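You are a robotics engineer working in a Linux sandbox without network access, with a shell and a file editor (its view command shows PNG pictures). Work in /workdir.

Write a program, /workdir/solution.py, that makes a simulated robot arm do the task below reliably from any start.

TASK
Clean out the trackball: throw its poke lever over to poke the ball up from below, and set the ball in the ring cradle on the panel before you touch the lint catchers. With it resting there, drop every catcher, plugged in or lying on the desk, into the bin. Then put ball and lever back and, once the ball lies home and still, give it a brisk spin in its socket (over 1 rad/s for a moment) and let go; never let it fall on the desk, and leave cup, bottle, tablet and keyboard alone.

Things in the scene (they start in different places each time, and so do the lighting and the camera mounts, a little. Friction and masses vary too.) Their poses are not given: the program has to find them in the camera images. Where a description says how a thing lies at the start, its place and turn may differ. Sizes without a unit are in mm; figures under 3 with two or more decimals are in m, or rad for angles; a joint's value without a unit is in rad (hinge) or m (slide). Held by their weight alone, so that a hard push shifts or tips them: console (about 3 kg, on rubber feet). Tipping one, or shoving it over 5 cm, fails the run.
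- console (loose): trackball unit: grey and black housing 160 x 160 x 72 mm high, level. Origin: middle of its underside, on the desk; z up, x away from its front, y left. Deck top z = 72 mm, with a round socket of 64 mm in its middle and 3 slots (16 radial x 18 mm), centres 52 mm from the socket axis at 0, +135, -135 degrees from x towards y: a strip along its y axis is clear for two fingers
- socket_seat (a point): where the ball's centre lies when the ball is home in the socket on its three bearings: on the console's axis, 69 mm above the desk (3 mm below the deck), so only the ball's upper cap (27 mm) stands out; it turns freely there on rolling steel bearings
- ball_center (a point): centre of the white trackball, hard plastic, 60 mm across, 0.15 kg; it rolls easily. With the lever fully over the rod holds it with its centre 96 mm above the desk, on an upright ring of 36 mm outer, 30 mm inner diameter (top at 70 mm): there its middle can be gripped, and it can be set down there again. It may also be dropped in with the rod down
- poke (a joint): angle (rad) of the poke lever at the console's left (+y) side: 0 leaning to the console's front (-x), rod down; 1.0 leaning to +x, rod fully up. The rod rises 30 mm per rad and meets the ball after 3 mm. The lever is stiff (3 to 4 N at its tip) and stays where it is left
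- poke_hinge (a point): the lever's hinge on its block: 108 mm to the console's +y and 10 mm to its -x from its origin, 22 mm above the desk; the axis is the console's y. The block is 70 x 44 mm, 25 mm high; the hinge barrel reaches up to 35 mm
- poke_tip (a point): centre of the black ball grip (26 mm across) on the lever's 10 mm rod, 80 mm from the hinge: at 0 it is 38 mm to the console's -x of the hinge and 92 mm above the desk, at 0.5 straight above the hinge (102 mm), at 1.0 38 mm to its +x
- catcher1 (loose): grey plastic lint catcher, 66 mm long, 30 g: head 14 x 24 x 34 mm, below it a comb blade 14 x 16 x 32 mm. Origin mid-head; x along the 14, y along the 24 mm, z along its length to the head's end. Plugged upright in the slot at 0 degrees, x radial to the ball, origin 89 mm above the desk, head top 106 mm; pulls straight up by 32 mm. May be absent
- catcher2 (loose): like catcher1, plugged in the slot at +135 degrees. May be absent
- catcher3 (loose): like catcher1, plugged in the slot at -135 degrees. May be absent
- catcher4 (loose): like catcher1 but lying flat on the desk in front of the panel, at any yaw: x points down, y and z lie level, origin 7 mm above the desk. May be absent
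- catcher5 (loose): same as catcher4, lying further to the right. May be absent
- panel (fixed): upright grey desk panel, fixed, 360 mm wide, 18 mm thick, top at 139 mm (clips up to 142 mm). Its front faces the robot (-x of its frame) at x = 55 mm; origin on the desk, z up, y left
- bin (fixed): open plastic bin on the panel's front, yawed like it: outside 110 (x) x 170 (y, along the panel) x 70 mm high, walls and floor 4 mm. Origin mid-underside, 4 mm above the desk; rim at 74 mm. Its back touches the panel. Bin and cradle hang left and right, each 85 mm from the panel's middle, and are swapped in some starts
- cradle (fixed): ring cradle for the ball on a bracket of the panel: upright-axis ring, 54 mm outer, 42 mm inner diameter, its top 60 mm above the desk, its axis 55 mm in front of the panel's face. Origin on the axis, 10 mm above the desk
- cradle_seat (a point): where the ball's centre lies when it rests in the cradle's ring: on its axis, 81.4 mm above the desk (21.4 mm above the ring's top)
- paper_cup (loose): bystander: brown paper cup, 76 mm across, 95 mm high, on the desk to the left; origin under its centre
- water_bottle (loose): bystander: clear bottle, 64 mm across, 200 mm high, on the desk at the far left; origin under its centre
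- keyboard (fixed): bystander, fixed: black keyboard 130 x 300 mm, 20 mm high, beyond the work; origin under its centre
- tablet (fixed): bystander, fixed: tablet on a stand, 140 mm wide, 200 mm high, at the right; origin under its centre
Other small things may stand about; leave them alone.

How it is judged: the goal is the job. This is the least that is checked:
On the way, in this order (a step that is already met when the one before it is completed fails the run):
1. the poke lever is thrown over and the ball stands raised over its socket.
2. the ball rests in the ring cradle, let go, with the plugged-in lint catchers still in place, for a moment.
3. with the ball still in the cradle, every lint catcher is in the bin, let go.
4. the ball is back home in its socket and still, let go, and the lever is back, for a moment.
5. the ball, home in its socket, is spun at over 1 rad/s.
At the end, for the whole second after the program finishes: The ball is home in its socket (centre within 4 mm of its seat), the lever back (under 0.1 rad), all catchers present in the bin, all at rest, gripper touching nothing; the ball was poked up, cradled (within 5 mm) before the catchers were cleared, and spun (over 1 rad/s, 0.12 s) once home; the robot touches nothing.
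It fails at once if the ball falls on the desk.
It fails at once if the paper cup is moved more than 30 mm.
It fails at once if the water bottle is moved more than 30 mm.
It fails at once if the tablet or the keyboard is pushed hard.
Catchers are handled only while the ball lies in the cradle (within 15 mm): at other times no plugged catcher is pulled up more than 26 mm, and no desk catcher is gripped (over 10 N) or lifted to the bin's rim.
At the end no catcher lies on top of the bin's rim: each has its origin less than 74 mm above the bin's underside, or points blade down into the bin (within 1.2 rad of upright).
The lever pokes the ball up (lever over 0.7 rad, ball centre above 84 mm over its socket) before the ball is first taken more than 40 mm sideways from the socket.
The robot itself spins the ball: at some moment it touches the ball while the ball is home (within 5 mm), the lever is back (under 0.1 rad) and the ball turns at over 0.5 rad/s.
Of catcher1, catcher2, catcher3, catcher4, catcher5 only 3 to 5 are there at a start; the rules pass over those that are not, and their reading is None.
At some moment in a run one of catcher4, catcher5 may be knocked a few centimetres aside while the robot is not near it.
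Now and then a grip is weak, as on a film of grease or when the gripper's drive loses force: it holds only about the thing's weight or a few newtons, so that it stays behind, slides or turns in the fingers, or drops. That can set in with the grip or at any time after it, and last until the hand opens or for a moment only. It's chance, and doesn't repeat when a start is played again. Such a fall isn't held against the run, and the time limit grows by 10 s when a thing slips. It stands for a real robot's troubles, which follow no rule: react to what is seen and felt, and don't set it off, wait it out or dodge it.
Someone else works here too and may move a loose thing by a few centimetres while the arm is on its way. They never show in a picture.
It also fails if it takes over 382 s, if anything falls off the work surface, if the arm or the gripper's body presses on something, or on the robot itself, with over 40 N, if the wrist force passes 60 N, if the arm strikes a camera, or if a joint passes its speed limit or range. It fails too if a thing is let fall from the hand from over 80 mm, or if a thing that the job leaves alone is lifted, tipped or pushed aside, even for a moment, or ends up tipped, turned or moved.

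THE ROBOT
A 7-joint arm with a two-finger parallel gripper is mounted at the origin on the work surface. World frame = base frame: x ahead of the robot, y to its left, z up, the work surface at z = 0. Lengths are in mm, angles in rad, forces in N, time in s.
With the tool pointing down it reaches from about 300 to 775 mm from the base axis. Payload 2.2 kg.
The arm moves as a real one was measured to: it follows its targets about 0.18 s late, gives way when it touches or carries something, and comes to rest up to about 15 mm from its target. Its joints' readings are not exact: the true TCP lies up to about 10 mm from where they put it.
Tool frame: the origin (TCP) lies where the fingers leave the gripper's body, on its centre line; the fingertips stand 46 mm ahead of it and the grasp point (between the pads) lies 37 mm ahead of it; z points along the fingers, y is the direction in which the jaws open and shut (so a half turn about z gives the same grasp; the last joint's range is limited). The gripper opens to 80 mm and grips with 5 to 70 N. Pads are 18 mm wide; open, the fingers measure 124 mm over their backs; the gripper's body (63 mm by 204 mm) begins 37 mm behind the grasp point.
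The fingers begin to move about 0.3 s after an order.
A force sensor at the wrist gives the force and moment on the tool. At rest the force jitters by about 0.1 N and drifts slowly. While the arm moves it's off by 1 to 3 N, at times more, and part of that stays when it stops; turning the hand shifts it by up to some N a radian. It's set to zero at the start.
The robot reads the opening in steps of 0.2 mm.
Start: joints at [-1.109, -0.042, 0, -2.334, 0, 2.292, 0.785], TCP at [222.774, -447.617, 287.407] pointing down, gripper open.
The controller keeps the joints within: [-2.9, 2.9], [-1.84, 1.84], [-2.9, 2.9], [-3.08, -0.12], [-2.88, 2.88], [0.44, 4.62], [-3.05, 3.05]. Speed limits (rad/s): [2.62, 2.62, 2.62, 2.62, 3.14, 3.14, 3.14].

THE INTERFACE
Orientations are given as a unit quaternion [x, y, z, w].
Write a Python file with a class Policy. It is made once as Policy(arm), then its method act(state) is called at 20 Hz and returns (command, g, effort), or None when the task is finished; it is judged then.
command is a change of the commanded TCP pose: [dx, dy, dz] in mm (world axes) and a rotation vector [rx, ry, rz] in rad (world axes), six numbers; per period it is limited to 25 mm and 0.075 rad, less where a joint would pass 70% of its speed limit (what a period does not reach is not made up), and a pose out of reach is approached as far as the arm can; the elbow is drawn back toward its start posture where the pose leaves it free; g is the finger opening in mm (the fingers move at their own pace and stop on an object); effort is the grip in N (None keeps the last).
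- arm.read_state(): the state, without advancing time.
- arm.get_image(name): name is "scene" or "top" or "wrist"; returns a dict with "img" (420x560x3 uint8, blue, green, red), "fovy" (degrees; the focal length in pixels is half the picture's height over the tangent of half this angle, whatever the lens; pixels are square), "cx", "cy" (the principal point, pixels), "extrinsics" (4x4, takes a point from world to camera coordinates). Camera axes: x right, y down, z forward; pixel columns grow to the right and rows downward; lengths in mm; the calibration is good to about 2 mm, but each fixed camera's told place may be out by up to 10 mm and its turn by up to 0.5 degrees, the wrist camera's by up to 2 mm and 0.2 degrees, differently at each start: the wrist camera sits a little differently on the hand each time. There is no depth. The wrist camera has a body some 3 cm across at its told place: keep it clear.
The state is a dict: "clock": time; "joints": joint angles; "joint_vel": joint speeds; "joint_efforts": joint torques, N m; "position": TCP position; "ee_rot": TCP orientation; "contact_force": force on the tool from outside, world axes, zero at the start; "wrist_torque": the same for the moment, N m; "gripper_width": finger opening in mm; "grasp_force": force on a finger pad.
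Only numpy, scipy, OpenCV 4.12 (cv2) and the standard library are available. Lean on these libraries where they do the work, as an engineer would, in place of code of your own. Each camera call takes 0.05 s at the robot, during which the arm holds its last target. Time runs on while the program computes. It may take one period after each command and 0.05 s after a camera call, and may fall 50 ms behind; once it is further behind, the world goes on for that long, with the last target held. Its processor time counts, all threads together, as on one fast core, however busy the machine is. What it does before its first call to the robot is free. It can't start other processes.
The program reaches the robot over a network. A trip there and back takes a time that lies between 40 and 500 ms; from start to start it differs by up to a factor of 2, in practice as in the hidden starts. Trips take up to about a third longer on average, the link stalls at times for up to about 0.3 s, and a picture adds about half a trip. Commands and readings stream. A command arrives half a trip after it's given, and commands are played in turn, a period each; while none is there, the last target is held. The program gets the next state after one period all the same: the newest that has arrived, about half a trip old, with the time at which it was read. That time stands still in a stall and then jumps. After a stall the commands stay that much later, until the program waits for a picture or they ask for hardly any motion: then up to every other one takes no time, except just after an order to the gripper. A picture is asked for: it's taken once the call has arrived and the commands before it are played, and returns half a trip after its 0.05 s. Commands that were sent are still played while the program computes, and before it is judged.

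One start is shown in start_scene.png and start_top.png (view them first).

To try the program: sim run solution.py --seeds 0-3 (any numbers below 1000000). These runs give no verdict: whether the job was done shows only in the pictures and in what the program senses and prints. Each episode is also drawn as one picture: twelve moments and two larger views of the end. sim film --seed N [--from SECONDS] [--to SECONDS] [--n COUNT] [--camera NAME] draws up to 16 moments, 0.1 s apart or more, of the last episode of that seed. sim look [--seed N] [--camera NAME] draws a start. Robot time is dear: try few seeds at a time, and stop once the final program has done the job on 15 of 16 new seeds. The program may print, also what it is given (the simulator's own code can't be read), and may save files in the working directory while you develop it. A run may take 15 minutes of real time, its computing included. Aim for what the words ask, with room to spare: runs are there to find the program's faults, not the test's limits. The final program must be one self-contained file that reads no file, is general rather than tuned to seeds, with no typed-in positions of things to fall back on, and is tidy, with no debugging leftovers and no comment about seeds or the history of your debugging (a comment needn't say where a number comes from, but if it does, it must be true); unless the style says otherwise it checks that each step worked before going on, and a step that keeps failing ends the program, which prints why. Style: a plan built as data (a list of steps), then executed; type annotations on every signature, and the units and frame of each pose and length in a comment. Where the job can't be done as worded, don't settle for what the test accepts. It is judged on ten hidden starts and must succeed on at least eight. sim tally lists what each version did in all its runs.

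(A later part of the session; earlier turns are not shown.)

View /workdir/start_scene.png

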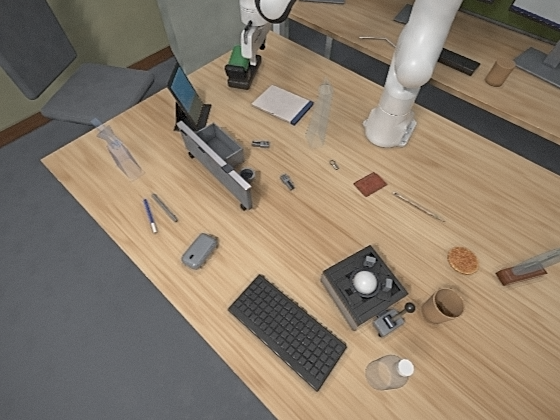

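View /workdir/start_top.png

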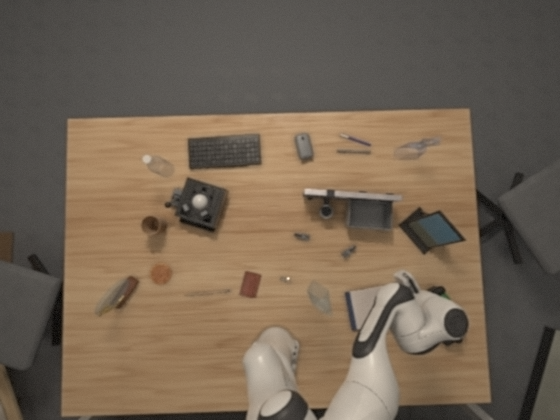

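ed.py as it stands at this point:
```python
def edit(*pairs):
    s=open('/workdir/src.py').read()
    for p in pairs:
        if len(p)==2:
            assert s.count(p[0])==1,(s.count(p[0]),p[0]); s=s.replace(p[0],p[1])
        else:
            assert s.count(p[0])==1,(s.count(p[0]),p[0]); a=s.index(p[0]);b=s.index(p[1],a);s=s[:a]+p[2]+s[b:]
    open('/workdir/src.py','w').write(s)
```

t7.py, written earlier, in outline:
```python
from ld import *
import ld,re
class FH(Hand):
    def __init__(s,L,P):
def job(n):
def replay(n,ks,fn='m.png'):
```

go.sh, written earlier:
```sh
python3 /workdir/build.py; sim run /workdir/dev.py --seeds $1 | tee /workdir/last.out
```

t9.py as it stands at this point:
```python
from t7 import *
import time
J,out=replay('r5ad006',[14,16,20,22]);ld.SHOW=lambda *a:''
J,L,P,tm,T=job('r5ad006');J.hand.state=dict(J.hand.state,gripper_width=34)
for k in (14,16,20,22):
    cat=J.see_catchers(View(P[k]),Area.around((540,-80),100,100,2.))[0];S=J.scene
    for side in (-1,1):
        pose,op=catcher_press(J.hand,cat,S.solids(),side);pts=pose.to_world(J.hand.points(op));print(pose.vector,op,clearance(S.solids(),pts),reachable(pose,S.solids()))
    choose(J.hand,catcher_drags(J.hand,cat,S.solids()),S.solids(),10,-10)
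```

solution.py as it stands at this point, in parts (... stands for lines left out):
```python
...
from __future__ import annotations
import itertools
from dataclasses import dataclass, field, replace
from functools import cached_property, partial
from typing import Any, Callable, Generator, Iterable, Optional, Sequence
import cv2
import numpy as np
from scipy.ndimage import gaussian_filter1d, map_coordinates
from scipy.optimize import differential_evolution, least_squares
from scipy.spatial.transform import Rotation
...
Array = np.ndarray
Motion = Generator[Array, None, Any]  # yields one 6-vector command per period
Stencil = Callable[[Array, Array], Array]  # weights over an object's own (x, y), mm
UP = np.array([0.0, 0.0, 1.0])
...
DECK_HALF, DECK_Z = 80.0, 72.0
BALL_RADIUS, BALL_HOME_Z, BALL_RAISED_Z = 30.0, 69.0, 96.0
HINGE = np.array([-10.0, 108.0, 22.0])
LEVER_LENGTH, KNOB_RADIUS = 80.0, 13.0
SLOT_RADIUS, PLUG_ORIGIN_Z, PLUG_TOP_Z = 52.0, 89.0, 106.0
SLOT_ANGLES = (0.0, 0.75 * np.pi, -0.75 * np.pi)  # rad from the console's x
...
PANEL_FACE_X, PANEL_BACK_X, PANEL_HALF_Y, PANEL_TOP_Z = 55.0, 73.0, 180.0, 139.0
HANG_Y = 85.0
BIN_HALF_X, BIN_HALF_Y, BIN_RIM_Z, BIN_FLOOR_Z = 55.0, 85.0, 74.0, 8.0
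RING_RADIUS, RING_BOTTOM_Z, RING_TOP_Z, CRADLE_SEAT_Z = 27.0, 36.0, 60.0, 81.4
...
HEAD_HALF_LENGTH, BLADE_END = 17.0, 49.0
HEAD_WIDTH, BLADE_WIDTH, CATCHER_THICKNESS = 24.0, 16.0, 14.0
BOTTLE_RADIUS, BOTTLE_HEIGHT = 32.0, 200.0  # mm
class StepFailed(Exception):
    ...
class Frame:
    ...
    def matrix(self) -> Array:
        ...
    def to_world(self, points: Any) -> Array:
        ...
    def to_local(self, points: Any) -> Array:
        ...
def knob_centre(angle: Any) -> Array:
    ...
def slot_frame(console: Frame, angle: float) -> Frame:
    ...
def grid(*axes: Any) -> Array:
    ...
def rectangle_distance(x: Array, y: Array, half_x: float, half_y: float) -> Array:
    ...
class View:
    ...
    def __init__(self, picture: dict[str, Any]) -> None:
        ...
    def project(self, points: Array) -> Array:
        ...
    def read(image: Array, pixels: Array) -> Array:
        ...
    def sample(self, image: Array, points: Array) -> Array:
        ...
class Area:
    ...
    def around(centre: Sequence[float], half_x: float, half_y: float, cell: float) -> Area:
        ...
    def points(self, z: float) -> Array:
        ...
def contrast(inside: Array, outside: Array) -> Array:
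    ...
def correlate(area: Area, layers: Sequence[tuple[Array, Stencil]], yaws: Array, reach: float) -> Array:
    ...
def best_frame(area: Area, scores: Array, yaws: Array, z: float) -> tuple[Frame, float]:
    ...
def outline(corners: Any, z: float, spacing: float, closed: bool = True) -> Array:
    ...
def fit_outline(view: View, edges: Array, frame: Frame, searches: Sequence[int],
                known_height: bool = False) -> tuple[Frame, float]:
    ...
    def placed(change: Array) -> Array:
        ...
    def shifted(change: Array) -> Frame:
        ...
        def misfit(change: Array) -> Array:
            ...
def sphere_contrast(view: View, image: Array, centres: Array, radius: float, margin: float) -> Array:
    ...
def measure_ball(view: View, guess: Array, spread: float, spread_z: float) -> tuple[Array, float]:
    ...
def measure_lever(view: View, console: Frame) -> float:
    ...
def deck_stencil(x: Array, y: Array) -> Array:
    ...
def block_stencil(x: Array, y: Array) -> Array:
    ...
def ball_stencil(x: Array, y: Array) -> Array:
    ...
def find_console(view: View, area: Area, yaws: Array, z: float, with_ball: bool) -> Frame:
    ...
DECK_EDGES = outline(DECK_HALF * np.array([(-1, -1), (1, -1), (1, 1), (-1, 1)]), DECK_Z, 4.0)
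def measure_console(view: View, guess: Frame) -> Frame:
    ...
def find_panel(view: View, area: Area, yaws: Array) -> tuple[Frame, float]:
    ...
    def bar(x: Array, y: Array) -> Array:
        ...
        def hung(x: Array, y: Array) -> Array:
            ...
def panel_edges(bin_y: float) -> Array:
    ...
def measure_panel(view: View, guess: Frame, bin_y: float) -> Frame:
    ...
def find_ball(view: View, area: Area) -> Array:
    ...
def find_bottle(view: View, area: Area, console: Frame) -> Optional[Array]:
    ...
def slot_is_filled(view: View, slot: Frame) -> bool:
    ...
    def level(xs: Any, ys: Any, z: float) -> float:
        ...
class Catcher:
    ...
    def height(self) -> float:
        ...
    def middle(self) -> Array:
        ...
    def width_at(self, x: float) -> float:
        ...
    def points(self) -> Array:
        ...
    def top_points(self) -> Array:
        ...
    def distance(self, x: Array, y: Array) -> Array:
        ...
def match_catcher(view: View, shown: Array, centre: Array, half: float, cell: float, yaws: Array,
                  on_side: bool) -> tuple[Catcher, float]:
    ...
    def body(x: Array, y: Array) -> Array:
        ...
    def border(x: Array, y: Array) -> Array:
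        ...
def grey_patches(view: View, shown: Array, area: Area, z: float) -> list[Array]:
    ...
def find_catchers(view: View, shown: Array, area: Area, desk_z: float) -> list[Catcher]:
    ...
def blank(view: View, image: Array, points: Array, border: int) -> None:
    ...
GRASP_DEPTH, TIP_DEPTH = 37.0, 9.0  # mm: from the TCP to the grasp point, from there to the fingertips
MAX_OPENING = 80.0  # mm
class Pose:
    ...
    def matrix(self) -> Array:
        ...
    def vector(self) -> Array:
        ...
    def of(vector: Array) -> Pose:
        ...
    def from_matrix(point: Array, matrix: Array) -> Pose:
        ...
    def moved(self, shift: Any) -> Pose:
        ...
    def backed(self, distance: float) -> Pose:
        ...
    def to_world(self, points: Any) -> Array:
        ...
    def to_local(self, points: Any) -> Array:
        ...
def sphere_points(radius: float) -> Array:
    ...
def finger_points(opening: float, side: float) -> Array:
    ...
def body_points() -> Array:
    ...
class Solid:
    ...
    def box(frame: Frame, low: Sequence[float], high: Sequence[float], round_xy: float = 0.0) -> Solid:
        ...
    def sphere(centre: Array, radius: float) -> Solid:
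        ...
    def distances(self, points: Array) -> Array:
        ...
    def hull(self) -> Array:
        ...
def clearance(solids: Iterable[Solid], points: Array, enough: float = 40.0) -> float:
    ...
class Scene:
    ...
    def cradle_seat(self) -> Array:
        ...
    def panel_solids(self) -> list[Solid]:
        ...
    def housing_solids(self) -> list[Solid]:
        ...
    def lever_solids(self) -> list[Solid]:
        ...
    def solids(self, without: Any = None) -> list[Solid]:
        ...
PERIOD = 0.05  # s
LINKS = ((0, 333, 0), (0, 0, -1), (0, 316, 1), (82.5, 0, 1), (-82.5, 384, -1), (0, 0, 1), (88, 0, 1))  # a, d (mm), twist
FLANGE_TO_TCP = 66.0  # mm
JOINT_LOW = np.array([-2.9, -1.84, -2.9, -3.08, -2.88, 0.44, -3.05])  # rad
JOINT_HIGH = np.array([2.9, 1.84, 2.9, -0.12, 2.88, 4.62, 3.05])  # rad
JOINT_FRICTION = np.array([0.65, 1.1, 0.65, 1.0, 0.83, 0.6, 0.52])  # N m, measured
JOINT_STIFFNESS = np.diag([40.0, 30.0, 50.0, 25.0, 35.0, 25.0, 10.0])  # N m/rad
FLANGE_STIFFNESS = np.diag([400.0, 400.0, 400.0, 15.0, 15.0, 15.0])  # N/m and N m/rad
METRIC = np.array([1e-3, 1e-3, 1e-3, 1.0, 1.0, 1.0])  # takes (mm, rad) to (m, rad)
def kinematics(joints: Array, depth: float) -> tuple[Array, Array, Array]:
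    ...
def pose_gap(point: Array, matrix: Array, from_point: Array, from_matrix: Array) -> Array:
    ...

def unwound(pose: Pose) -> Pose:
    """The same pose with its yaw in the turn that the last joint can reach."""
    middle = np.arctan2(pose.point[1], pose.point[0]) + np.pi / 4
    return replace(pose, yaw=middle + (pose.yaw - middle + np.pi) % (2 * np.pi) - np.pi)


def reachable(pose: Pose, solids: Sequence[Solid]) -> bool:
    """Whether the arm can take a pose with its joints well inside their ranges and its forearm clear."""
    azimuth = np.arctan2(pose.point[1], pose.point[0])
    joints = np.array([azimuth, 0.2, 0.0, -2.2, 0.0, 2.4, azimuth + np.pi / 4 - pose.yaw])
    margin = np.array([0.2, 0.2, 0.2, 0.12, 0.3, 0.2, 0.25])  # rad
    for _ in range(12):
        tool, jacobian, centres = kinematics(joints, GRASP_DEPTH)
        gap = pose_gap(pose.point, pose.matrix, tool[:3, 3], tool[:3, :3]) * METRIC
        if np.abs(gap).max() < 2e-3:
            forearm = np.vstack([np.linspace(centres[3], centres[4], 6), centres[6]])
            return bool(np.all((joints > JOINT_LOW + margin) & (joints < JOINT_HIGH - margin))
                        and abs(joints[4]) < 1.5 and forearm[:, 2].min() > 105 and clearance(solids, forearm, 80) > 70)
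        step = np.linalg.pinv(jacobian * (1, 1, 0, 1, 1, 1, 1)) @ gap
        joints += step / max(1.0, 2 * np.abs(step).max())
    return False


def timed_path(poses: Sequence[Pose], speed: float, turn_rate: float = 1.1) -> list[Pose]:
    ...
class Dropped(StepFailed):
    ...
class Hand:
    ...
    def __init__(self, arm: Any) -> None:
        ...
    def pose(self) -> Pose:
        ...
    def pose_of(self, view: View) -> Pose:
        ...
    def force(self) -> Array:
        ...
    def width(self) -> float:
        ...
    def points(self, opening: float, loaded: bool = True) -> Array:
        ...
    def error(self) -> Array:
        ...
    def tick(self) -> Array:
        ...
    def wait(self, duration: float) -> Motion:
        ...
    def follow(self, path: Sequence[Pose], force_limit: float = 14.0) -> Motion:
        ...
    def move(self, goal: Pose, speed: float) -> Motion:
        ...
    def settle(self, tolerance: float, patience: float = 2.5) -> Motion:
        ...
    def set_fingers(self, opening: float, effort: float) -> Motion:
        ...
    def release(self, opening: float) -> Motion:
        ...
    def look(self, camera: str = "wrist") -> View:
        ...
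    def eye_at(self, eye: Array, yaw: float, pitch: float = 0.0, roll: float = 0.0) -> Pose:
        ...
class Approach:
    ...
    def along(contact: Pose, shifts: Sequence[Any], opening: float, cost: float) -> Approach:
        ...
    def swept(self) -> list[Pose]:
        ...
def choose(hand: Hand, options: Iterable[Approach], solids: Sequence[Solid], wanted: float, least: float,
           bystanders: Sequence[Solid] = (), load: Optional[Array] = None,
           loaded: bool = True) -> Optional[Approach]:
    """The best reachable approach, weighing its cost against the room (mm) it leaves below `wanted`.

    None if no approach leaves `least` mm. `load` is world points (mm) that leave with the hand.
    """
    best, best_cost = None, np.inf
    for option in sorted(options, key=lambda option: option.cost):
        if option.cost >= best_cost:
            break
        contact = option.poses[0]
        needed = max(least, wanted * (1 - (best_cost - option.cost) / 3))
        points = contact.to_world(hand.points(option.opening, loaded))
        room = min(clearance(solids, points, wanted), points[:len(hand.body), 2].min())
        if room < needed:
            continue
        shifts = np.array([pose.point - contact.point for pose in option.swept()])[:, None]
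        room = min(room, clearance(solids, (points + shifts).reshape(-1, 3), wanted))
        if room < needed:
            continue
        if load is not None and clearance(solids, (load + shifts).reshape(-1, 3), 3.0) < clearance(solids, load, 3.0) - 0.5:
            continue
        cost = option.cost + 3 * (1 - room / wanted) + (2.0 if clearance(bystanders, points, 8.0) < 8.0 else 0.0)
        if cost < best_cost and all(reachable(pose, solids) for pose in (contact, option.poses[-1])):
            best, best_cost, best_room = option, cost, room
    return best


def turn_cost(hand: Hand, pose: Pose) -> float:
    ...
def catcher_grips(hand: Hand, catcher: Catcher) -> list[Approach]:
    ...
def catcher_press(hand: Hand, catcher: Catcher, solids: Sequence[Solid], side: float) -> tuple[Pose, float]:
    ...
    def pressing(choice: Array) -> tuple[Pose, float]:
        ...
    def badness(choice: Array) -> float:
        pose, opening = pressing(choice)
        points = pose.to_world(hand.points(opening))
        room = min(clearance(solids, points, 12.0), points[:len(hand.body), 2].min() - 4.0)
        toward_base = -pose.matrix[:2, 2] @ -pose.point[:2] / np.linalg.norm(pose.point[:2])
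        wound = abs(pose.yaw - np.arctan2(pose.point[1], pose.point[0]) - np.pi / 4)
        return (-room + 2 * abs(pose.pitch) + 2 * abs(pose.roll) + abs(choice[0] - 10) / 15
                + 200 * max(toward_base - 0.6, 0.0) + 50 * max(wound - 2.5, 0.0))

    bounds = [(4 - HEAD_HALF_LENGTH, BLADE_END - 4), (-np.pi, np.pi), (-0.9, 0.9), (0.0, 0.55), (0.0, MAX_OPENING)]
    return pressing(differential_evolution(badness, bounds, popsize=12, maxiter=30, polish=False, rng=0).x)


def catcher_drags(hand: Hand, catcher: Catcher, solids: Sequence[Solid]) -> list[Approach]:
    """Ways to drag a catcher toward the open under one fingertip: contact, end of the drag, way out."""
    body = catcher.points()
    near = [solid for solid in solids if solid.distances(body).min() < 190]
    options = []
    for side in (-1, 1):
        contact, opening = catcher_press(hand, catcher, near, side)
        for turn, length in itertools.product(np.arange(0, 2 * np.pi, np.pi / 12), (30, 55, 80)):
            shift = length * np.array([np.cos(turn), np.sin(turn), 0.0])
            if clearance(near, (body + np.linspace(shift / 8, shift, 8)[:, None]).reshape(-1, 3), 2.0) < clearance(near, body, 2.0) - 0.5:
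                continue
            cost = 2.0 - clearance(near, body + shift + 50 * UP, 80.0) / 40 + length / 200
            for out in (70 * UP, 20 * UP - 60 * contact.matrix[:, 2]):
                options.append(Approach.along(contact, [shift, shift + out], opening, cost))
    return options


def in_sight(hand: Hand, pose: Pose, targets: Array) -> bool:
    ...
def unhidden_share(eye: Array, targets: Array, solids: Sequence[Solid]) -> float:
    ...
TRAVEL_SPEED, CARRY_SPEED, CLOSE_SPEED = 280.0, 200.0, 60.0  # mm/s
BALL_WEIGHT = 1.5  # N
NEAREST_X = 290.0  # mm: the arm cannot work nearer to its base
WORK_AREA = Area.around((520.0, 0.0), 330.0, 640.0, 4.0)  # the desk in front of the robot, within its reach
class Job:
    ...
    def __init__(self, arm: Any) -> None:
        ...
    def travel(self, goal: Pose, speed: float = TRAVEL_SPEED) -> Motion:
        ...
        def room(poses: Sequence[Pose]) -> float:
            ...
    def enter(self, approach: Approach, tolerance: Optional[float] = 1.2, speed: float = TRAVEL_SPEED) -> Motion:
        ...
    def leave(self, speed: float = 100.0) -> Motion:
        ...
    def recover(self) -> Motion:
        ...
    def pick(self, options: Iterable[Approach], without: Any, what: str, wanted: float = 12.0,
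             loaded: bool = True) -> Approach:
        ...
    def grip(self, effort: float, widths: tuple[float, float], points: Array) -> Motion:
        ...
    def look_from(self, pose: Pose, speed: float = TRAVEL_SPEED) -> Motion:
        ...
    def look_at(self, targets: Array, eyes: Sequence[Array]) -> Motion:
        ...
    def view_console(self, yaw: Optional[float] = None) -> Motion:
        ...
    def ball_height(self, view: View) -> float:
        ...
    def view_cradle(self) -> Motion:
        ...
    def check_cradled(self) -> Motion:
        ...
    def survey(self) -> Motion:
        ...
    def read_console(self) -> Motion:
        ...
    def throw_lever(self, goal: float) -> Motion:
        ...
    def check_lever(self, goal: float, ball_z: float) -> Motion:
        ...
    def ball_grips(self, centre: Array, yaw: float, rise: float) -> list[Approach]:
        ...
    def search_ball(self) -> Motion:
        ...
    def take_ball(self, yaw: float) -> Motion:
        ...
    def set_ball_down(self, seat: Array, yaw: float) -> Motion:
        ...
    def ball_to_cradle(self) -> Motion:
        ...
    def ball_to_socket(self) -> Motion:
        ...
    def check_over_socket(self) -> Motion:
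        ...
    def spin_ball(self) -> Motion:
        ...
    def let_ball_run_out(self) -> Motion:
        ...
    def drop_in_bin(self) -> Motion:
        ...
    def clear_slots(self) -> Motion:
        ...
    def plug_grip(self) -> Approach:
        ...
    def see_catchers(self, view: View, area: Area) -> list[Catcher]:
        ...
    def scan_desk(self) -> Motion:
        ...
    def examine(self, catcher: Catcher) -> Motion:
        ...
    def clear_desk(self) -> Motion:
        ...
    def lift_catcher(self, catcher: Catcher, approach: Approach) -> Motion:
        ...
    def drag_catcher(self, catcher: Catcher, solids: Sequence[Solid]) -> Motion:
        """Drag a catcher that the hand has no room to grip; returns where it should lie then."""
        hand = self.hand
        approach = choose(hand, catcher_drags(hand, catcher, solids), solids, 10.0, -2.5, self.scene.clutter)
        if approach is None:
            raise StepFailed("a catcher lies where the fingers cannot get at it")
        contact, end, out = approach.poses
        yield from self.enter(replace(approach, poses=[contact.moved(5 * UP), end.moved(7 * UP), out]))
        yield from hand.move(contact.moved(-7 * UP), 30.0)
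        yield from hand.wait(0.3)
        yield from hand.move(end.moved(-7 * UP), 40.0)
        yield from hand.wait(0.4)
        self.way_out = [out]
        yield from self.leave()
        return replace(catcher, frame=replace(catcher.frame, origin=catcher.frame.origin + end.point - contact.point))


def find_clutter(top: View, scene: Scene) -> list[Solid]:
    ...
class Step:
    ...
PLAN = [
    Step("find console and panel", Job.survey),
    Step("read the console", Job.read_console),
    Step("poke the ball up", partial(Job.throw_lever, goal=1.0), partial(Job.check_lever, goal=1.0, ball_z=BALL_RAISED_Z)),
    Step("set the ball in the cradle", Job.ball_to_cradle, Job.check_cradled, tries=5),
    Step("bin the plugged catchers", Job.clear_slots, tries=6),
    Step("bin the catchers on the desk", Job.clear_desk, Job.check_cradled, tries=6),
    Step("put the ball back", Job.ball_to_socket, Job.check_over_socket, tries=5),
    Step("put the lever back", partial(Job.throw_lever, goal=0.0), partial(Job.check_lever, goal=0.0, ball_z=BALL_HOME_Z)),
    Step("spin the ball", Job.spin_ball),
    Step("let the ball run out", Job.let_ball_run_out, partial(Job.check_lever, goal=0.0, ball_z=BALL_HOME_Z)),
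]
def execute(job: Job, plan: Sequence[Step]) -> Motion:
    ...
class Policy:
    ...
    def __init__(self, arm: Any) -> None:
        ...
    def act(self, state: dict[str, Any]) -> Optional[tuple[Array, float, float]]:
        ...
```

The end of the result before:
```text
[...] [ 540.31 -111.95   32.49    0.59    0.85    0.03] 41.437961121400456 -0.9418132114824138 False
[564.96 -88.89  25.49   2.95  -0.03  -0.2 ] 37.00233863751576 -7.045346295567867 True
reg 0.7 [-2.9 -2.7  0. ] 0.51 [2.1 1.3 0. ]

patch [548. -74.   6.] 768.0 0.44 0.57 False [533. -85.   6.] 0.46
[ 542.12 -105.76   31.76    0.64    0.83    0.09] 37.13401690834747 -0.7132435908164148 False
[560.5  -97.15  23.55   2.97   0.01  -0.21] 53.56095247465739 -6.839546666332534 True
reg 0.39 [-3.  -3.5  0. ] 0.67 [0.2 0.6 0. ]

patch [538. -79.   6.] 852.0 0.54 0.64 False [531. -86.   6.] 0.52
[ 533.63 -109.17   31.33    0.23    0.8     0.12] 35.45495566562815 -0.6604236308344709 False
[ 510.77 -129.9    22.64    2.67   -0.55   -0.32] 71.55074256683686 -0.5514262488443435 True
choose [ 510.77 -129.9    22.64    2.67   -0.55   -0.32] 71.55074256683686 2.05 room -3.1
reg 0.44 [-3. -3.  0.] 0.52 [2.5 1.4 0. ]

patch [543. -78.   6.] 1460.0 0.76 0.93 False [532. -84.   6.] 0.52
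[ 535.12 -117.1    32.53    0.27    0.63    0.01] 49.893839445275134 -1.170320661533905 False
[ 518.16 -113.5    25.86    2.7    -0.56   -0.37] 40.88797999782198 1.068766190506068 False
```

```bash
cd /workdir; cat >> t9.py <<'E'
def ik(pose):
    azimuth = np.arctan2(pose.point[1], pose.point[0])
    joints = np.array([azimuth, 0.2, 0.0, -2.2, 0.0, 2.4, azimuth + np.pi / 4 - pose.yaw])
    for _ in range(30):
        tool, jacobian, centres = kinematics(joints, GRASP_DEPTH)
        gap = pose_gap(pose.point, pose.matrix, tool[:3, 3], tool[:3, :3]) * METRIC
        if np.abs(gap).max() < 2e-3: break
        step = np.linalg.pinv(jacobian * (1, 1, 0, 1, 1, 1, 1)) @ gap
        joints += step / max(1.0, 2 * np.abs(step).max())
    f=np.vstack([np.linspace(centres[3], centres[4], 6), centres[6]]);print(_,joints,f[:,2].min(),clearance(S.solids(),f,200))
for v in ([540.31,-111.95,32.49,.59,.85,.03],[533.63,-109.17,31.33,.23,.8,.12],[535.12,-117.1,32.53,.27,.63,.01],[518.16,-113.5,25.86,2.7,-.56,-.37],[450,-100,15,0,.75,0],[450,-100,15,1.57,.75,0],[450,-100,15,.8,.5,0],[450,-100,15,.4,.5,0]): ik(Pose.of(np.array(v)))
E
python3 t9.py | tail -8
```

```text
6 [-0.32  0.56  0.   -2.21  1.84  2.46 -1.85] 171.04472209450586 128.0819180833884
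7 [-0.26  0.53  0.   -2.25  2.15  2.59 -1.82] 176.55475037101212 145.98822342083557
7 [-0.19  0.54  0.   -2.18  2.09  2.83 -1.7 ] 202.20497840190694 151.9311278202203
9 [-0.19  0.53 -0.   -2.22  2.35  2.81 -4.51] 191.7436611990283 155.90650227719524
6 [-0.36  0.77  0.   -2.63 -0.29  4.14  0.68] 109.28333473446293 145.65139292972796
4 [-0.42  0.57  0.   -2.21  0.88  2.2  -1.95] 168.64054772807722 103.34953823298811
6 [-0.23  0.46  0.   -2.41  1.56  2.72 -1.74] 199.2936605366162 170.1655304126452
7 [-0.17  0.46  0.   -2.38  2.04  2.85 -1.79] 199.29689397033147 164.86546728744662
```

```bash
cd /workdir; python3 - <<'E'
from ed import edit
edit(
('''def reachable(pose: Pose, solids: Sequence[Solid]) -> bool:
    """Whether the arm can take a pose with its joints well inside their ranges and its forearm clear."""''',
'''def reachable(pose: Pose, solids: Sequence[Solid], max_twist: float = 1.5) -> bool:
    """Whether the arm can take a pose with its joints well inside their ranges and its forearm clear.

    `max_twist` (rad) bounds the fifth joint, which swings widely near the wrist's singular posture.
    """'''),
("abs(joints[4]) < 1.5","abs(joints[4]) < max_twist"),
("           loaded: bool = True) -> Optional[Approach]:","           loaded: bool = True, max_twist: float = 1.5) -> Optional[Approach]:"),
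("all(reachable(pose, solids) for pose in (contact","all(reachable(pose, solids, max_twist) for pose in (contact"),
("solids, 10.0, -2.5, self.scene.clutter)","solids, 10.0, -2.5, self.scene.clutter, max_twist=2.4)"),
('''        return (-room + 2 * abs(pose.pitch)''','''def catcher_drags''','''        cost = -room + 2 * abs(pose.pitch) + 2 * abs(pose.roll) + abs(choice[0] - 10) / 15 + 50 * max(wound - 2.5, 0.0)
        return cost + 10.0 * (room > -4 and not reachable(pose, solids, 2.4))

    bounds = [(4 - HEAD_HALF_LENGTH, BLADE_END - 4), (-np.pi, np.pi), (-0.9, 0.9), (0.0, 0.55), (0.0, MAX_OPENING)]
    return pressing(differential_evolution(badness, bounds, popsize=12, maxiter=40, polish=False).x)


'''),
('''        toward_base = -pose.matrix[:2, 2] @ -pose.point[:2] / np.linalg.norm(pose.point[:2])
''',''),
)
E
sed -i 's/S.solids(),10,-10)/S.solids(),10,-10,max_twist=2.4)/; /^def ik/,$d' t9.py; time python3 t9.py | tail -28 | grep -v '^$\|patch\|reg'; sh go.sh 1-1;  sed -n '/done: set the ball/,/done: bin the catchers on/p' $(ls -t data/r*.txt|head -1) | grep -v '^$'
```

```text
clutter [(array([ 202., -444.,   60.]), array([176.,  62.,  60.])), (array([ 174., -172.,   60.]), array([40., 34., 60.])), (array([ 434., -598.,   60.]), array([66., 53., 60.]))]
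[ 510.99 -130.99   21.02   -0.54    0.59    0.35] 77.43343488919871 0.9664462435752057 True
[494.39 -77.73  27.42   1.3    0.89  -0.29] 57.474162883554925 -0.1990922940440787 False
choose [ 532.85 -120.7    32.24    0.08    0.83    0.03] 55.08640970274244 1.83 room -1.6
[ 513.87 -126.86   21.46   -0.49    0.58    0.37] 69.81460954011456 0.8339116776756796 True
[ 517.92 -112.06   26.3     2.65   -0.55   -0.38] 36.545970764288654 1.0451680044402565 True
choose [ 534.53 -119.04   29.87    0.07    0.78    0.15] 57.308229012175474 1.83 room -2.0
[ 506.71 -130.36   22.27   -0.58    0.59    0.32] 76.04601076949018 1.2116587386993416 True
[561.48 -89.12  25.23   2.97  -0.    -0.19] 41.02132848434985 -6.604355863233099 True
choose [ 503.57 -131.57   23.94    2.55   -0.61   -0.26] 79.37860722389762 1.79 room 1.5
[ 514.46 -124.94   22.57   -0.46    0.56    0.35] 65.93335656410753 1.2429785316319197 True
[ 514.04 -127.08   23.49    2.71   -0.58   -0.3 ] 70.33625740382278 1.5003589207563053 True
choose [ 510.22 -129.65   22.89    2.64   -0.58   -0.3 ] 77.30490034557518 1.77 room 1.5
seed 1: stopped at 392.01 s: out of time (392.01 s, 79.17 s of it while the program computed)
  peaks (forces smoothed over 0.04 s; joint_speed as a share of its limit): {'wrist_N': 25.73, 'joint_speed': 0.72}; upsets: ['catcher5 knocked at 44.1 s']
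  printed:
    record rdaa03d
       5.2 s  done: find console and panel
      23.2 s  done: poke the ball up
      41.3 s  done: set the ball in the cradle
      71.7 s  bin the plugged catchers, try 1: the fingers closed to 14 mm with 2 N
      87.5 s  done: bin the plugged catchers
     138.1 s  bin the catchers on the desk, try 1: the hand ran into something
     265.7 s  bin the catchers on the desk, try 2: the hand ran into something
     289.1 s  bin the catchers on the desk, try 3: the hand ran into something
     354.5 s  bin the catchers on the desk, try 4: the hand ran into something
seed 1 drawn, picture: /workdir/pics/film_39_1.png
1 run
  41.3 s  done: set the ball in the cradle
choose [516.48  62.19  94.45   0.12   0.     0.  ] 50.0 0.02 room 8.0
pic 8 wrist 43.4
console 43.4 [464.9  55.9   2.6] 0.116
slot 0.38
choose [424.08  88.13  94.65  -0.67   0.     0.  ] 50.0 0.1 room 8.0
pic 9 wrist 45.7
console 45.7 [465.6  61.8   2.4] 0.119
slot 1.79
choose [424.75  93.97  94.45  -0.67   0.     0.  ] 50.0 0.1 room 8.0
settle 48.2 4 [ 1.1 -0.3 -0.7] [ 0.001 -0.001  0.001] [ 1.5 -0.7  4. ] [0.7 0.4 0.2]
settle 51.3 26 [ 0.3  0.2 -0.7] [0.001 0.001 0.003] [2.6 0.7 2.3] [0.3 0.5 0.2]
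grip 52.4 23.816 24.98973548412323 [ 0.84  2.55 -0.27  0.   -0.    0.  ] [-1.3 -1.7  2.3]
choose [ 551.56 -300.33   84.76    0.01    0.3     0.  ] 41.816 0.68 room 11.6
settle 57.5 8 [-2.  -0.8  2.6] [ 0.001 -0.    -0.004] [1.7 0.  4.4] [-0.2  1.3  0.4]
choose [433.48  20.95  94.45  -0.67   0.     0.  ] 40.0 0.1 room 8.0
pic 10 wrist 63.2
console 63.3 [465.4  60.1   3. ] 0.12
slot 1.77
choose [433.3   19.18  95.04  -0.67   0.     0.  ] 40.0 0.1 room 8.0
settle 66.3 23 [-0.8 -1.4 -0.3] [ 0.001  0.002 -0.005] [1.2 0.1 4.4] [0.8 0.6 0.3]
settle 69.7 31 [ 0.3  0.9 -0.5] [0.001 0.    0.002] [2.6 0.6 2.1] [0.3 0.4 0.3]
grip 70.7 13.969000000000001 1.8828483112156391 [ 1.41  3.11 -0.06  0.   -0.    0.01] [ 0.5  0.3 -0. ]
  71.7 s  bin the plugged catchers, try 1: the fingers closed to 14 mm with 2 N
choose [433.3   19.18  95.04  -0.67   0.     0.  ] 40.0 0.1 room 8.0
pic 11 wrist 74.5
console 74.6 [465.4  60.1   2.8] 0.119
slot 1.83
choose [433.27  19.24  94.84  -0.67   0.     0.  ] 40.0 0.1 room 8.0
settle 77.0 11 [-1.6  0.6  1. ] [ 0.003 -0.     0.002] [1.4 1.  3.9] [ 0.4  0.2 -0.1]
settle 78.9 3 [ 0.7  0.5 -0.8] [0.001 0.    0.001] [1.5 1.1 3.7] [0.4 0.5 0.2]
grip 79.9 13.969000000000001 24.398517608642578 [ 1.43  1.83 -1.16  0.   -0.    0.  ] [-5.1 -1.3  6.6]
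choose [ 549.67 -236.11   86.79    0.01    0.3     0.  ] 31.969 0.68 room 12.0
settle 84.0 4 [-0.9 -2.5  1.8] [-0.005  0.    -0.002] [1.5 0.8 4. ] [-0.   1.   0.4]
  87.5 s  done: bin the plugged catchers
pic 12 wrist 89.4
reg 0.5 [-8.1 -5.1  0. ] 0.39 [-3.5 -1.   0. ]
patch [372. -80.   6.] 1292.0 0.74 1.0 False [366. -68.   6.] 5.2
patch [519. -94.   6.] 332.0 0.2 0.25 False [528. -91.   6.] 0.42
pic 13 wrist 92.0
reg 0.0 [0. 0. 0.] 0.0 [0. 0. 0.]
patch [249.  48.   6.] 312.0 0.0 0.0 True [217.  74.   6.] 3.83
patch [264. -49.   6.] 296.0 -0.86 1.0 True [273. -35.   6.] 4.42
patch [373. -75.   6.] 1236.0 0.85 1.0 False [367. -64.   6.] 5.2
choose [371.09 -71.42  19.18   2.06   0.75   0.  ] 46.0 0.75 room 12.0
settle 95.5 5 [1.  0.2 0.4] [-0.01  -0.    -0.003] [1.6 0.8 4. ] [-1.2  0.8  0.6]
settle 99.4 37 [ 0.6  0.5 -0.1] [ 0.002 -0.002 -0.003] [1.1 0.5 1.8] [-1.4  0.9  0.9]
grip 100.9 23.587 24.943814277648926 [ 0.89 -0.56 -0.1  -0.    0.   -0.  ] [-0.9  1.1  0.4]
choose [ 547.61 -266.14   64.54    3.15    0.15    0.  ] 41.587 1.28 room 12.0
settle 105.6 4 [ 2.4 -0.3  3.1] [ 0.003 -0.009  0.001] [1.5 0.3 2.4] [-1.6  0.8 -0.1]
pic 14 wrist 110.5
reg 0.7 [-4.9 -8.2  0. ] 0.53 [ 0. -6.  0.]
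patch [522. -99.   6.] 252.0 0.16 0.23 False [532. -95.   6.] 0.45
pic 15 wrist 113.0
reg 0.29 [-2.2  0.6  0. ] 0.67 [ 5.  -1.5  0. ]
patch [542. -82.   6.] 904.0 0.58 0.61 False [536. -89.   6.] 0.52
choose [ 519.09 -130.87   28.09    2.8    -0.63   -0.18] 67.29723649129845 1.8 room 1.3
settle 129.8 99 [ 0.1 -2.   0.9] [-0.    -0.01  -0.002] [ -2.  -11.    6.2] [-2.3  1.4 -0.5]
settle 135.4 49 [17.7  3.2 -7.5] [ 0.012 -0.016  0.016] [ -2.  -11.    6.2] [-19.9   2.9  12.2]
 138.1 s  bin the catchers on the desk, try 1: the hand ran into something
pic 16 wrist 143.8
reg 0.68 [ -3.8 -11.4   0. ] 0.55 [ 0. -5.  0.]
patch [522. -97.   6.] 268.0 0.16 0.22 False [532. -94.   6.] 0.42
pic 17 wrist 146.6
reg 0.53 [ 1.2 -6.8  0. ] 0.39 [7.8 2.2 0. ]
patch [552. -74.   6.] 1064.0 0.63 0.74 False [538. -83.   6.] 0.49
choose [ 523.97 -110.64   26.54   -0.43    0.54    0.38] 36.08425885530528 1.79 room 1.1
settle 163.1 57 [-0.2 -0.2  1.4] [0.    0.001 0.002] [  3.7 -16.8  31.7] [-0.3  0.7  0.8]
settle 168.7 49 [ 7.3 -3.4  2.5] [ 0.005 -0.012 -0.005] [  6.2 -18.   32.5] [-10.    4.1   4.1]
pic 18 wrist 175.7
reg 0.32 [-3.6 -7.3  0. ] 0.34 [1.5 5.2 0. ]
patch [524. -86.   6.] 308.0 0.21 0.25 False [533. -84.   6.] 0.46
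pic 19 wrist 178.1
reg 0.48 [-7.6 -6.5  0. ] 0.58 [-3.4 -1.2  0. ]
patch [519. -94.   6.] 312.0 0.19 0.25 False [528. -91.   6.] 0.42
pic 20 wrist 180.7
reg 0.67 [-3.4 -6.2  0. ] 0.5 [2.8 1.6 0. ]
patch [548. -74.   6.] 732.0 0.42 0.52 False [533. -86.   6.] 0.49
choose [ 516.98 -124.76   23.63   -0.43    0.57    0.34] 62.22236626228383 1.8 room 1.1
settle 194.6 43 [-0.9  0.2  0.4] [-0.003  0.005 -0.001] [ -0.5 -13.6  37.8] [-0.3  1.   0.7]
settle 200.2 49 [10.1  1.  -3. ] [ 0.006 -0.007 -0.001] [ -0.5 -13.6  37.8] [-11.    2.7   7.1]
pic 21 wrist 207.2
reg 0.16 [-1.6 -0.2  0. ] 0.42 [1.2 5.  0. ]
patch [524. -87.   6.] 328.0 0.23 0.25 False [533. -84.   6.] 0.49
pic 22 wrist 209.8
reg 0.58 [ -7.  -10.1   0. ] 0.57 [-3.8 -1.9  0. ]
patch [518. -95.   6.] 272.0 0.18 0.24 False [528. -91.   6.] 0.46
pic 23 wrist 212.4
reg 0.53 [-2.2 -1.5  0. ] 0.62 [0.9 3.8 0. ]
patch [524. -87.   6.] 360.0 0.26 0.33 False [532. -86.   6.] 0.49
choose [ 514.74 -126.23   26.19   -0.4     0.61    0.25] 65.35933046259319 1.83 room 0.7
settle 226.9 80 [ 0.4  1.8 -1.6] [-0.002  0.001 -0.003] [ 3.9 36.3 -1.8] [-0.2  1.   0.4]
settle 232.5 49 [6.1 1.7 2.3] [ 0.002 -0.009  0.002] [10.9 38.2  1. ] [-7.8 -0.4  1.3]
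pic 24 wrist 239.4
reg 0.22 [-4.2 -6.8  0. ] 0.36 [2.1 4.6 0. ]
patch [525. -88.   6.] 304.0 0.23 0.25 False [534. -85.   6.] 0.48
pic 25 wrist 241.7
reg 0.58 [-9.7 -6.4  0. ] 0.58 [-5.  -1.2  0. ]
patch [517. -95.   6.] 284.0 0.18 0.23 False [527. -92.   6.] 0.4
pic 26 wrist 244.3
reg 0.72 [-3.5 -6.8  0. ] 0.57 [2.5 0.8 0. ]
patch [528. -82.   6.] 312.0 0.4 0.48 False [533. -87.   6.] 0.49
patch [565. -69.   6.] 388.0 0.0 0.0 False [557. -95.   6.] 5.73
choose [ 517.02 -127.75   23.77   -0.41    0.58    0.33] 65.24029357693539 1.82 room 1.0
settle 257.4 39 [-2.   0.1  0. ] [-0.002  0.004  0.001] [ 4.8 35.2  2.7] [-0.2  1.   0.6]
settle 263.0 49 [16.4  9.5 -3. ] [ 0.017 -0.029  0.029] [ 4.8 35.2  2.7] [-13.9   2.4   8.5]
 265.7 s  bin the catchers on the desk, try 2: the hand ran into something
pic 27 wrist 270.5
reg 0.57 [-7.6 -7.4  0. ] 0.59 [-3.4 -1.2  0. ]
patch [519. -94.   6.] 312.0 0.18 0.24 False [528. -91.   6.] 0.42
pic 28 wrist 273.1
reg 0.67 [-3.2 -5.8  0. ] 0.38 [3.1 1.4 0. ]
patch [550. -74.   6.] 728.0 0.38 0.59 False [563. -73.   6.] 3.48
choose [ 531.94 -123.6    29.87    0.02    0.64    0.11] 69.51072936687616 1.85 room -1.9
settle 285.7 37 [-1.3  0.6  1.7] [-0.003 -0.006  0.   ] [ 0.  36.8 11.7] [0.  1.4 0.6]
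 289.1 s  bin the catchers on the desk, try 3: the hand ran into something
pic 29 wrist 293.3
reg 0.58 [-7.4 -7.7  0. ] 0.57 [-3.8 -1.2  0. ]
patch [519. -94.   6.] 300.0 0.18 0.25 False [528. -91.   6.] 0.46
pic 30 wrist 295.9
reg 0.62 [-3.3 -5.6  0. ] 0.38 [3.1 1.6 0. ]
patch [549. -74.   6.] 792.0 0.41 0.62 False [562. -72.   6.] 3.51
choose [ 510.26 -112.93   23.94    2.43   -0.54   -0.4 ] 49.251500686783494 1.85 room 0.9
settle 312.7 99 [ 2.9 -2.2  2.2] [ 0.004 -0.007  0.004] [-7.1 41.6 27.4] [-2.1  1.8 -0.9]
settle 318.3 49 [ 5.7 -7.1  5.6] [ 0.003 -0.016 -0.009] [-4.5 36.6 31.6] [-2.3  5.5 -5.8]
pic 31 wrist 326.2
reg 0.0 [0. 0. 0.] 0.33 [-1.5 -3.5  0. ]
patch [520. -94.   6.] 252.0 0.2 0.21 False [531. -92.   6.] 0.46
pic 32 wrist 328.6
reg 0.13 [-11.7  -0.2   0. ] 0.54 [-5.6 -7.2  0. ]
patch [517. -99.   6.] 272.0 0.16 0.22 False [527. -97.   6.] 0.42
pic 33 wrist 331.1
reg 0.47 [-1.5 -7.3  0. ] 0.46 [-0.1  0.   0. ]
patch [527. -87.   6.] 544.0 0.48 0.58 False [531. -87.   6.] 0.49
patch [561. -66.   6.] 216.0 0.0 0.0 False [545. -86.   6.] 6.02
choose [ 513.03 -127.99   21.58   -0.49    0.57    0.39] 67.65070655519548 1.82 room 0.7
settle 346.0 82 [-0.4 -0.3  0.2] [-0.009  0.018 -0.006] [-10.8  28.1  22.9] [-0.2  0.8  0.6]
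settle 351.6 49 [ 8.5  2.7 -2.1] [ 0.007 -0.005  0.002] [-10.8  28.1  22.9] [-11.2   1.7   7.5]
 354.5 s  bin the catchers on the desk, try 4: the hand ran into something
pic 34 wrist 359.3
reg 0.58 [-6.8 -8.3  0. ] 0.59 [-3.1 -0.6  0. ]
patch [520. -93.   6.] 328.0 0.2 0.25 False [529. -90.   6.] 0.45
pic 35 wrist 362.0
reg 0.65 [-5.9 -3.8  0. ] 0.64 [1.9 4.4 0. ]
patch [526. -85.   6.] 400.0 0.26 0.35 False [533. -84.   6.] 0.49
choose [ 507.96 -129.27   22.63   -0.57    0.61    0.32] 77.80769266340758 1.83 room 1.1
settle 376.4 83 [ 0.3  1.5 -1.5] [-0.003  0.    -0.   ] [ -2.3  68.5 -15.5] [-0.3  0.8  0.6]
settle 382.0 49 [7.8 1.2 2.4] [ 0.    -0.01   0.003] [ -2.3  68.5 -15.5] [-8.3  0.1  7.2]
pic 36 wrist 389.0
reg 0.0 [0. 0. 0.] 0.29 [0. 0. 0.]
patch [526. -86.   6.] 440.0 0.32 0.36 False [532. -85.   6.] 0.46

real	1m17.085s
user	1m16.843s
sys	0m0.163s
```

```bash
cd /workdir; cat > t10.py <<'E'
from t7 import *
J,L,P,tm,T=job('rdaa03d');S=J.scene;S.console=Frame(np.array([465,56,2.5]),.116)
t=np.array([l[0]['clock'] for l in L])
for tt in (135,168.5,200,232,262.8,318,351.5,381.8):
    s=L[np.argmin(abs(t-tt))][0];J.hand.state=s;pose=J.hand.pose;pts=pose.to_world(J.hand.points(s['gripper_width']))
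    d=[so.distances(pts) for so in S.solids()];F=s['contact_force'];M=s['wrist_torque']
    Fl=pose.matrix.T@F;Ml=pose.matrix.T@M
    print(tt,pose.vector,'F',F,'local',Fl,'r',np.cross(Fl,Ml)/(Fl@Fl)*1000)
    for i in np.argsort([x.min() for x in d])[:3]: print('    ',i,round(d[i].min(),1),pose.to_local(pts[d[i].argmin()]))
for s,r in L:
    if 155.5<s['clock']<160.5 and int(s['clock']*20)%5==0: J.hand.state=s;print(round(s['clock'],1),s['joints'],r,J.hand.pose.vector-r)
E
python3 t10.py; sim film --seed 1 --from 198 --to 201 --n 2 --camera scene;  sim film --seed 1 --from 198 --to 201 --n 2 --camera wrist
```

```text
picture: /workdir/pics/part_1_1.png
picture: /workdir/pics/part_2_1.png
Traceback (most recent call last):
  File "/workdir/t10.py", line 2, in <module>
    J,L,P,tm,T=job('rdaa03d');S=J.scene;S.console=Frame(np.array([465,56,2.5]),.116)
               ~~~^^^^^^^^^^^
  File "/workdir/t7.py", line 7, in job
    T=open('data/%s.txt'%n).read();L,P=load(n)
                                       ~~~~^^^
  File "/workdir/ld.py", line 7, in load
    return pickle.load(open(f,'rb'))
                       ~~~~^^^^^^^^
FileNotFoundError: [Errno 2] No such file or directory: '/workdir/data/rdaa03d.pkl'
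```

View /workdir/pics/part_1_1.png

View /workdir/pics/part_2_1.png

```bash
cd /workdir; sed -i "s/rdaa03d/r5ad006/; s/for tt in (.*):/for tt in (127,129,150,152):/; s/155.5<s\['clock'\]<160.5/143<s['clock']<146.5/; s/%5==0/%2==0/" t10.py; python3 t10.py
```

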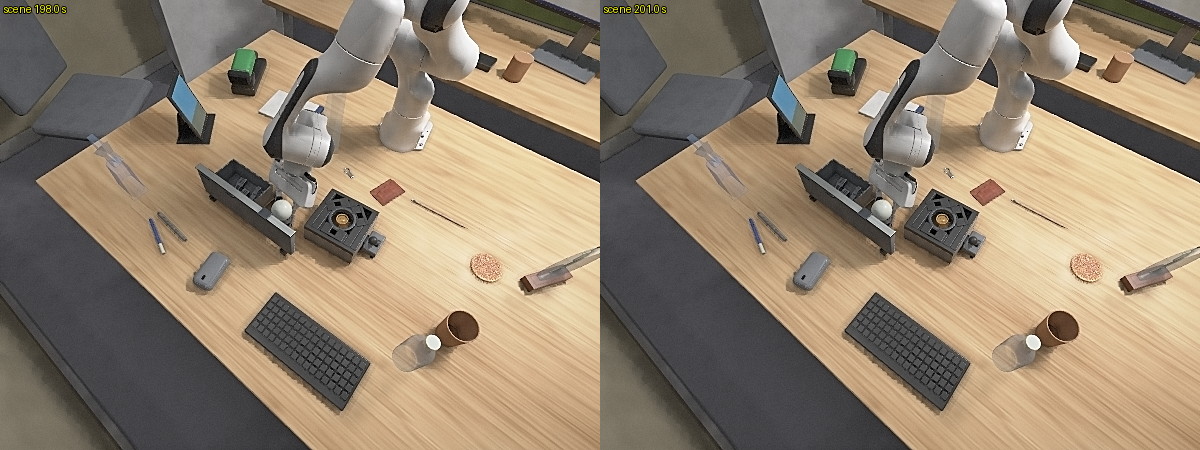

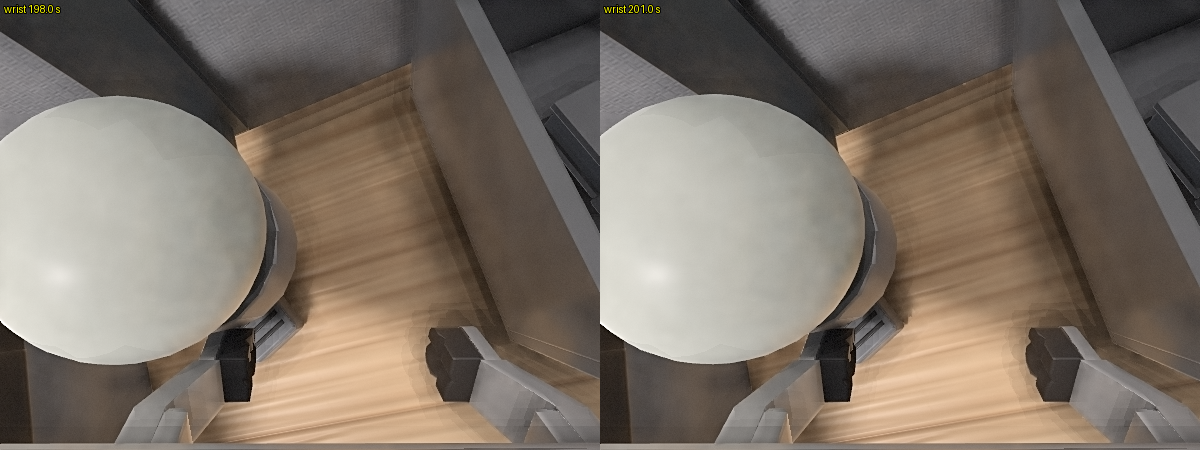

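```text
clutter [(array([ 202., -444.,   60.]), array([176.,  62.,  60.])), (array([ 174., -172.,   60.]), array([40., 34., 60.])), (array([ 434., -598.,   60.]), array([66., 53., 60.]))]
127 [ 500.18 -123.96   37.23    2.58   -0.54   -0.31] F [-17.56   0.96   8.28] local [  8.9   -3.61 -16.9 ] r [ 93.94 -15.68  52.84]
     6 -0.7 [-9.   47.35  9.  ]
     18 9.0 [-20.   61.2 -37. ]
     10 9.7 [ 20. 102. -37.]
129 [ 500.13 -124.02   37.34    2.58   -0.54   -0.3 ] F [-17.1    0.7    7.68] local [  8.78  -3.87 -16.11] r [ 97.59 -19.07  57.77]
     6 -0.7 [-9.   47.35  9.  ]
     18 8.9 [-20.   61.2 -37. ]
     10 9.7 [ 20. 102. -37.]
150 [524.1  -85.1   26.09   2.53  -0.55  -0.4 ] F [-4.7  -1.87  7.25] local [-1.4  -0.93 -8.68] r [ 20.15 -12.78  -1.88]
     10 -4.2 [ 20.   71.4 -37. ]
     18 0.8 [-31.5  20.4 -51. ]
     6 2.8 [-9.   12.37 -9.  ]
152 [524.49 -85.17  26.1    2.53  -0.55  -0.4 ] F [-5.02 -1.57  7.78] local [-1.33 -0.61 -9.27] r [ 25.26 -10.29  -2.94]
     10 -4.2 [ 27.   71.4 -44. ]
     18 0.6 [-31.5  20.4 -51. ]
     6 2.5 [-9.   12.37 -9.  ]
144.1 [-0.6   0.35  0.64 -2.31 -0.63  2.61 -1.58] [535.68  15.63 168.58   3.06  -0.    -0.  ] [ -2.97  16.14 -46.47  -0.14  -0.12   0.07]
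144.1 [-0.6   0.35  0.64 -2.31 -0.63  2.61 -1.58] [534.83  14.2  167.75   3.05  -0.01  -0.01] [ -2.13  17.56 -45.64  -0.14  -0.11   0.08]
144.3 [-0.6   0.35  0.64 -2.31 -0.63  2.62 -1.58] [527.43   1.71 160.49   3.01  -0.07  -0.05] [  5.31  30.04 -38.43  -0.09  -0.05   0.12]
144.4 [-0.59  0.35  0.62 -2.31 -0.62  2.62 -1.58] [518.75 -12.95 151.96   2.95  -0.13  -0.09] [ 14.7   44.56 -30.36  -0.04   0.01   0.16]
144.6 [-0.56  0.34  0.57 -2.35 -0.61  2.73 -1.59] [499.1  -46.13 132.65   2.83  -0.28  -0.2 ] [ 33.44  72.83 -15.63   0.06   0.12   0.21]
144.7 [-0.55  0.33  0.5  -2.41 -0.61  2.86 -1.58] [489.24 -62.78 122.96   2.77  -0.36  -0.25] [ 38.16  78.36 -12.59   0.09   0.15   0.21]
144.8 [-0.5   0.33  0.39 -2.47 -0.67  3.02 -1.53] [479.57 -79.1  113.46   2.71  -0.43  -0.3 ] [ 38.98  75.71 -12.14   0.1    0.17   0.2 ]
144.9 [-0.42  0.33  0.22 -2.51 -0.76  3.17 -1.45] [471.35 -92.98 105.38   2.66  -0.5   -0.34] [ 34.6   71.62 -12.35   0.1    0.19   0.2 ]
145.0 [-0.29  0.34  0.05 -2.55 -0.78  3.29 -1.41] [ 466.19 -101.69  100.31    2.63   -0.53   -0.37] [ 29.91  70.29 -13.01   0.09   0.2    0.19]
145.1 [-0.13  0.36 -0.12 -2.58 -0.75  3.41 -1.4 ] [ 464.22 -105.02   98.38    2.62   -0.55   -0.38] [ 26.09  69.69 -14.35   0.06   0.18   0.15]
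145.2 [ 0.    0.4  -0.26 -2.62 -0.64  3.57 -1.44] [ 463.94 -105.49   98.1     2.62   -0.55   -0.38] [ 20.91  67.59 -18.79  -0.     0.14   0.09]
145.3 [ 0.02  0.42 -0.28 -2.64 -0.6   3.63 -1.47] [ 463.94 -105.49   98.1     2.62   -0.55   -0.38] [ 19.16  65.24 -20.58  -0.02   0.12   0.07]
145.4 [ 0.02  0.45 -0.29 -2.65 -0.54  3.72 -1.51] [ 463.94 -105.49   98.1     2.62   -0.55   -0.38] [ 16.45  58.71 -22.92  -0.05   0.09   0.03]
145.6 [-0.01  0.54 -0.29 -2.67 -0.48  3.87 -1.57] [ 463.94 -105.49   98.1     2.62   -0.55   -0.38] [  5.37  40.08 -37.28  -0.1    0.05  -0.01]
145.7 [-0.04  0.55 -0.27 -2.67 -0.48  3.88 -1.59] [ 463.94 -105.49   98.1     2.62   -0.55   -0.38] [  2.25  35.3  -41.96  -0.1    0.05  -0.01]
145.9 [-0.07  0.55 -0.24 -2.67 -0.46  3.88 -1.62] [ 463.94 -105.49   98.1     2.62   -0.55   -0.38] [  3.61  34.86 -41.56  -0.1    0.04  -0.01]
146.0 [-0.08  0.55 -0.22 -2.67 -0.44  3.88 -1.64] [ 463.94 -105.49   98.1     2.62   -0.55   -0.38] [  4.73  35.87 -41.2   -0.1    0.04  -0.01]
146.2 [-0.11  0.55 -0.18 -2.67 -0.42  3.87 -1.66] [ 463.94 -105.49   98.1     2.62   -0.55   -0.38] [  5.94  36.51 -41.35  -0.1    0.04  -0.01]
146.2 [-0.11  0.55 -0.18 -2.67 -0.42  3.87 -1.66] [ 463.94 -105.49   98.1     2.62   -0.55   -0.38] [  5.94  36.51 -41.35  -0.1    0.04  -0.01]
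146.3 [-0.13  0.54 -0.17 -2.67 -0.41  3.87 -1.68] [ 463.94 -105.49   98.1     2.62   -0.55   -0.38] [  6.28  36.29 -41.28  -0.1    0.04  -0.01]
146.4 [-0.15  0.54 -0.15 -2.67 -0.41  3.86 -1.69] [ 463.94 -105.49   98.1     2.62   -0.55   -0.38] [  6.32  35.81 -40.81  -0.09   0.04  -0.01]
```

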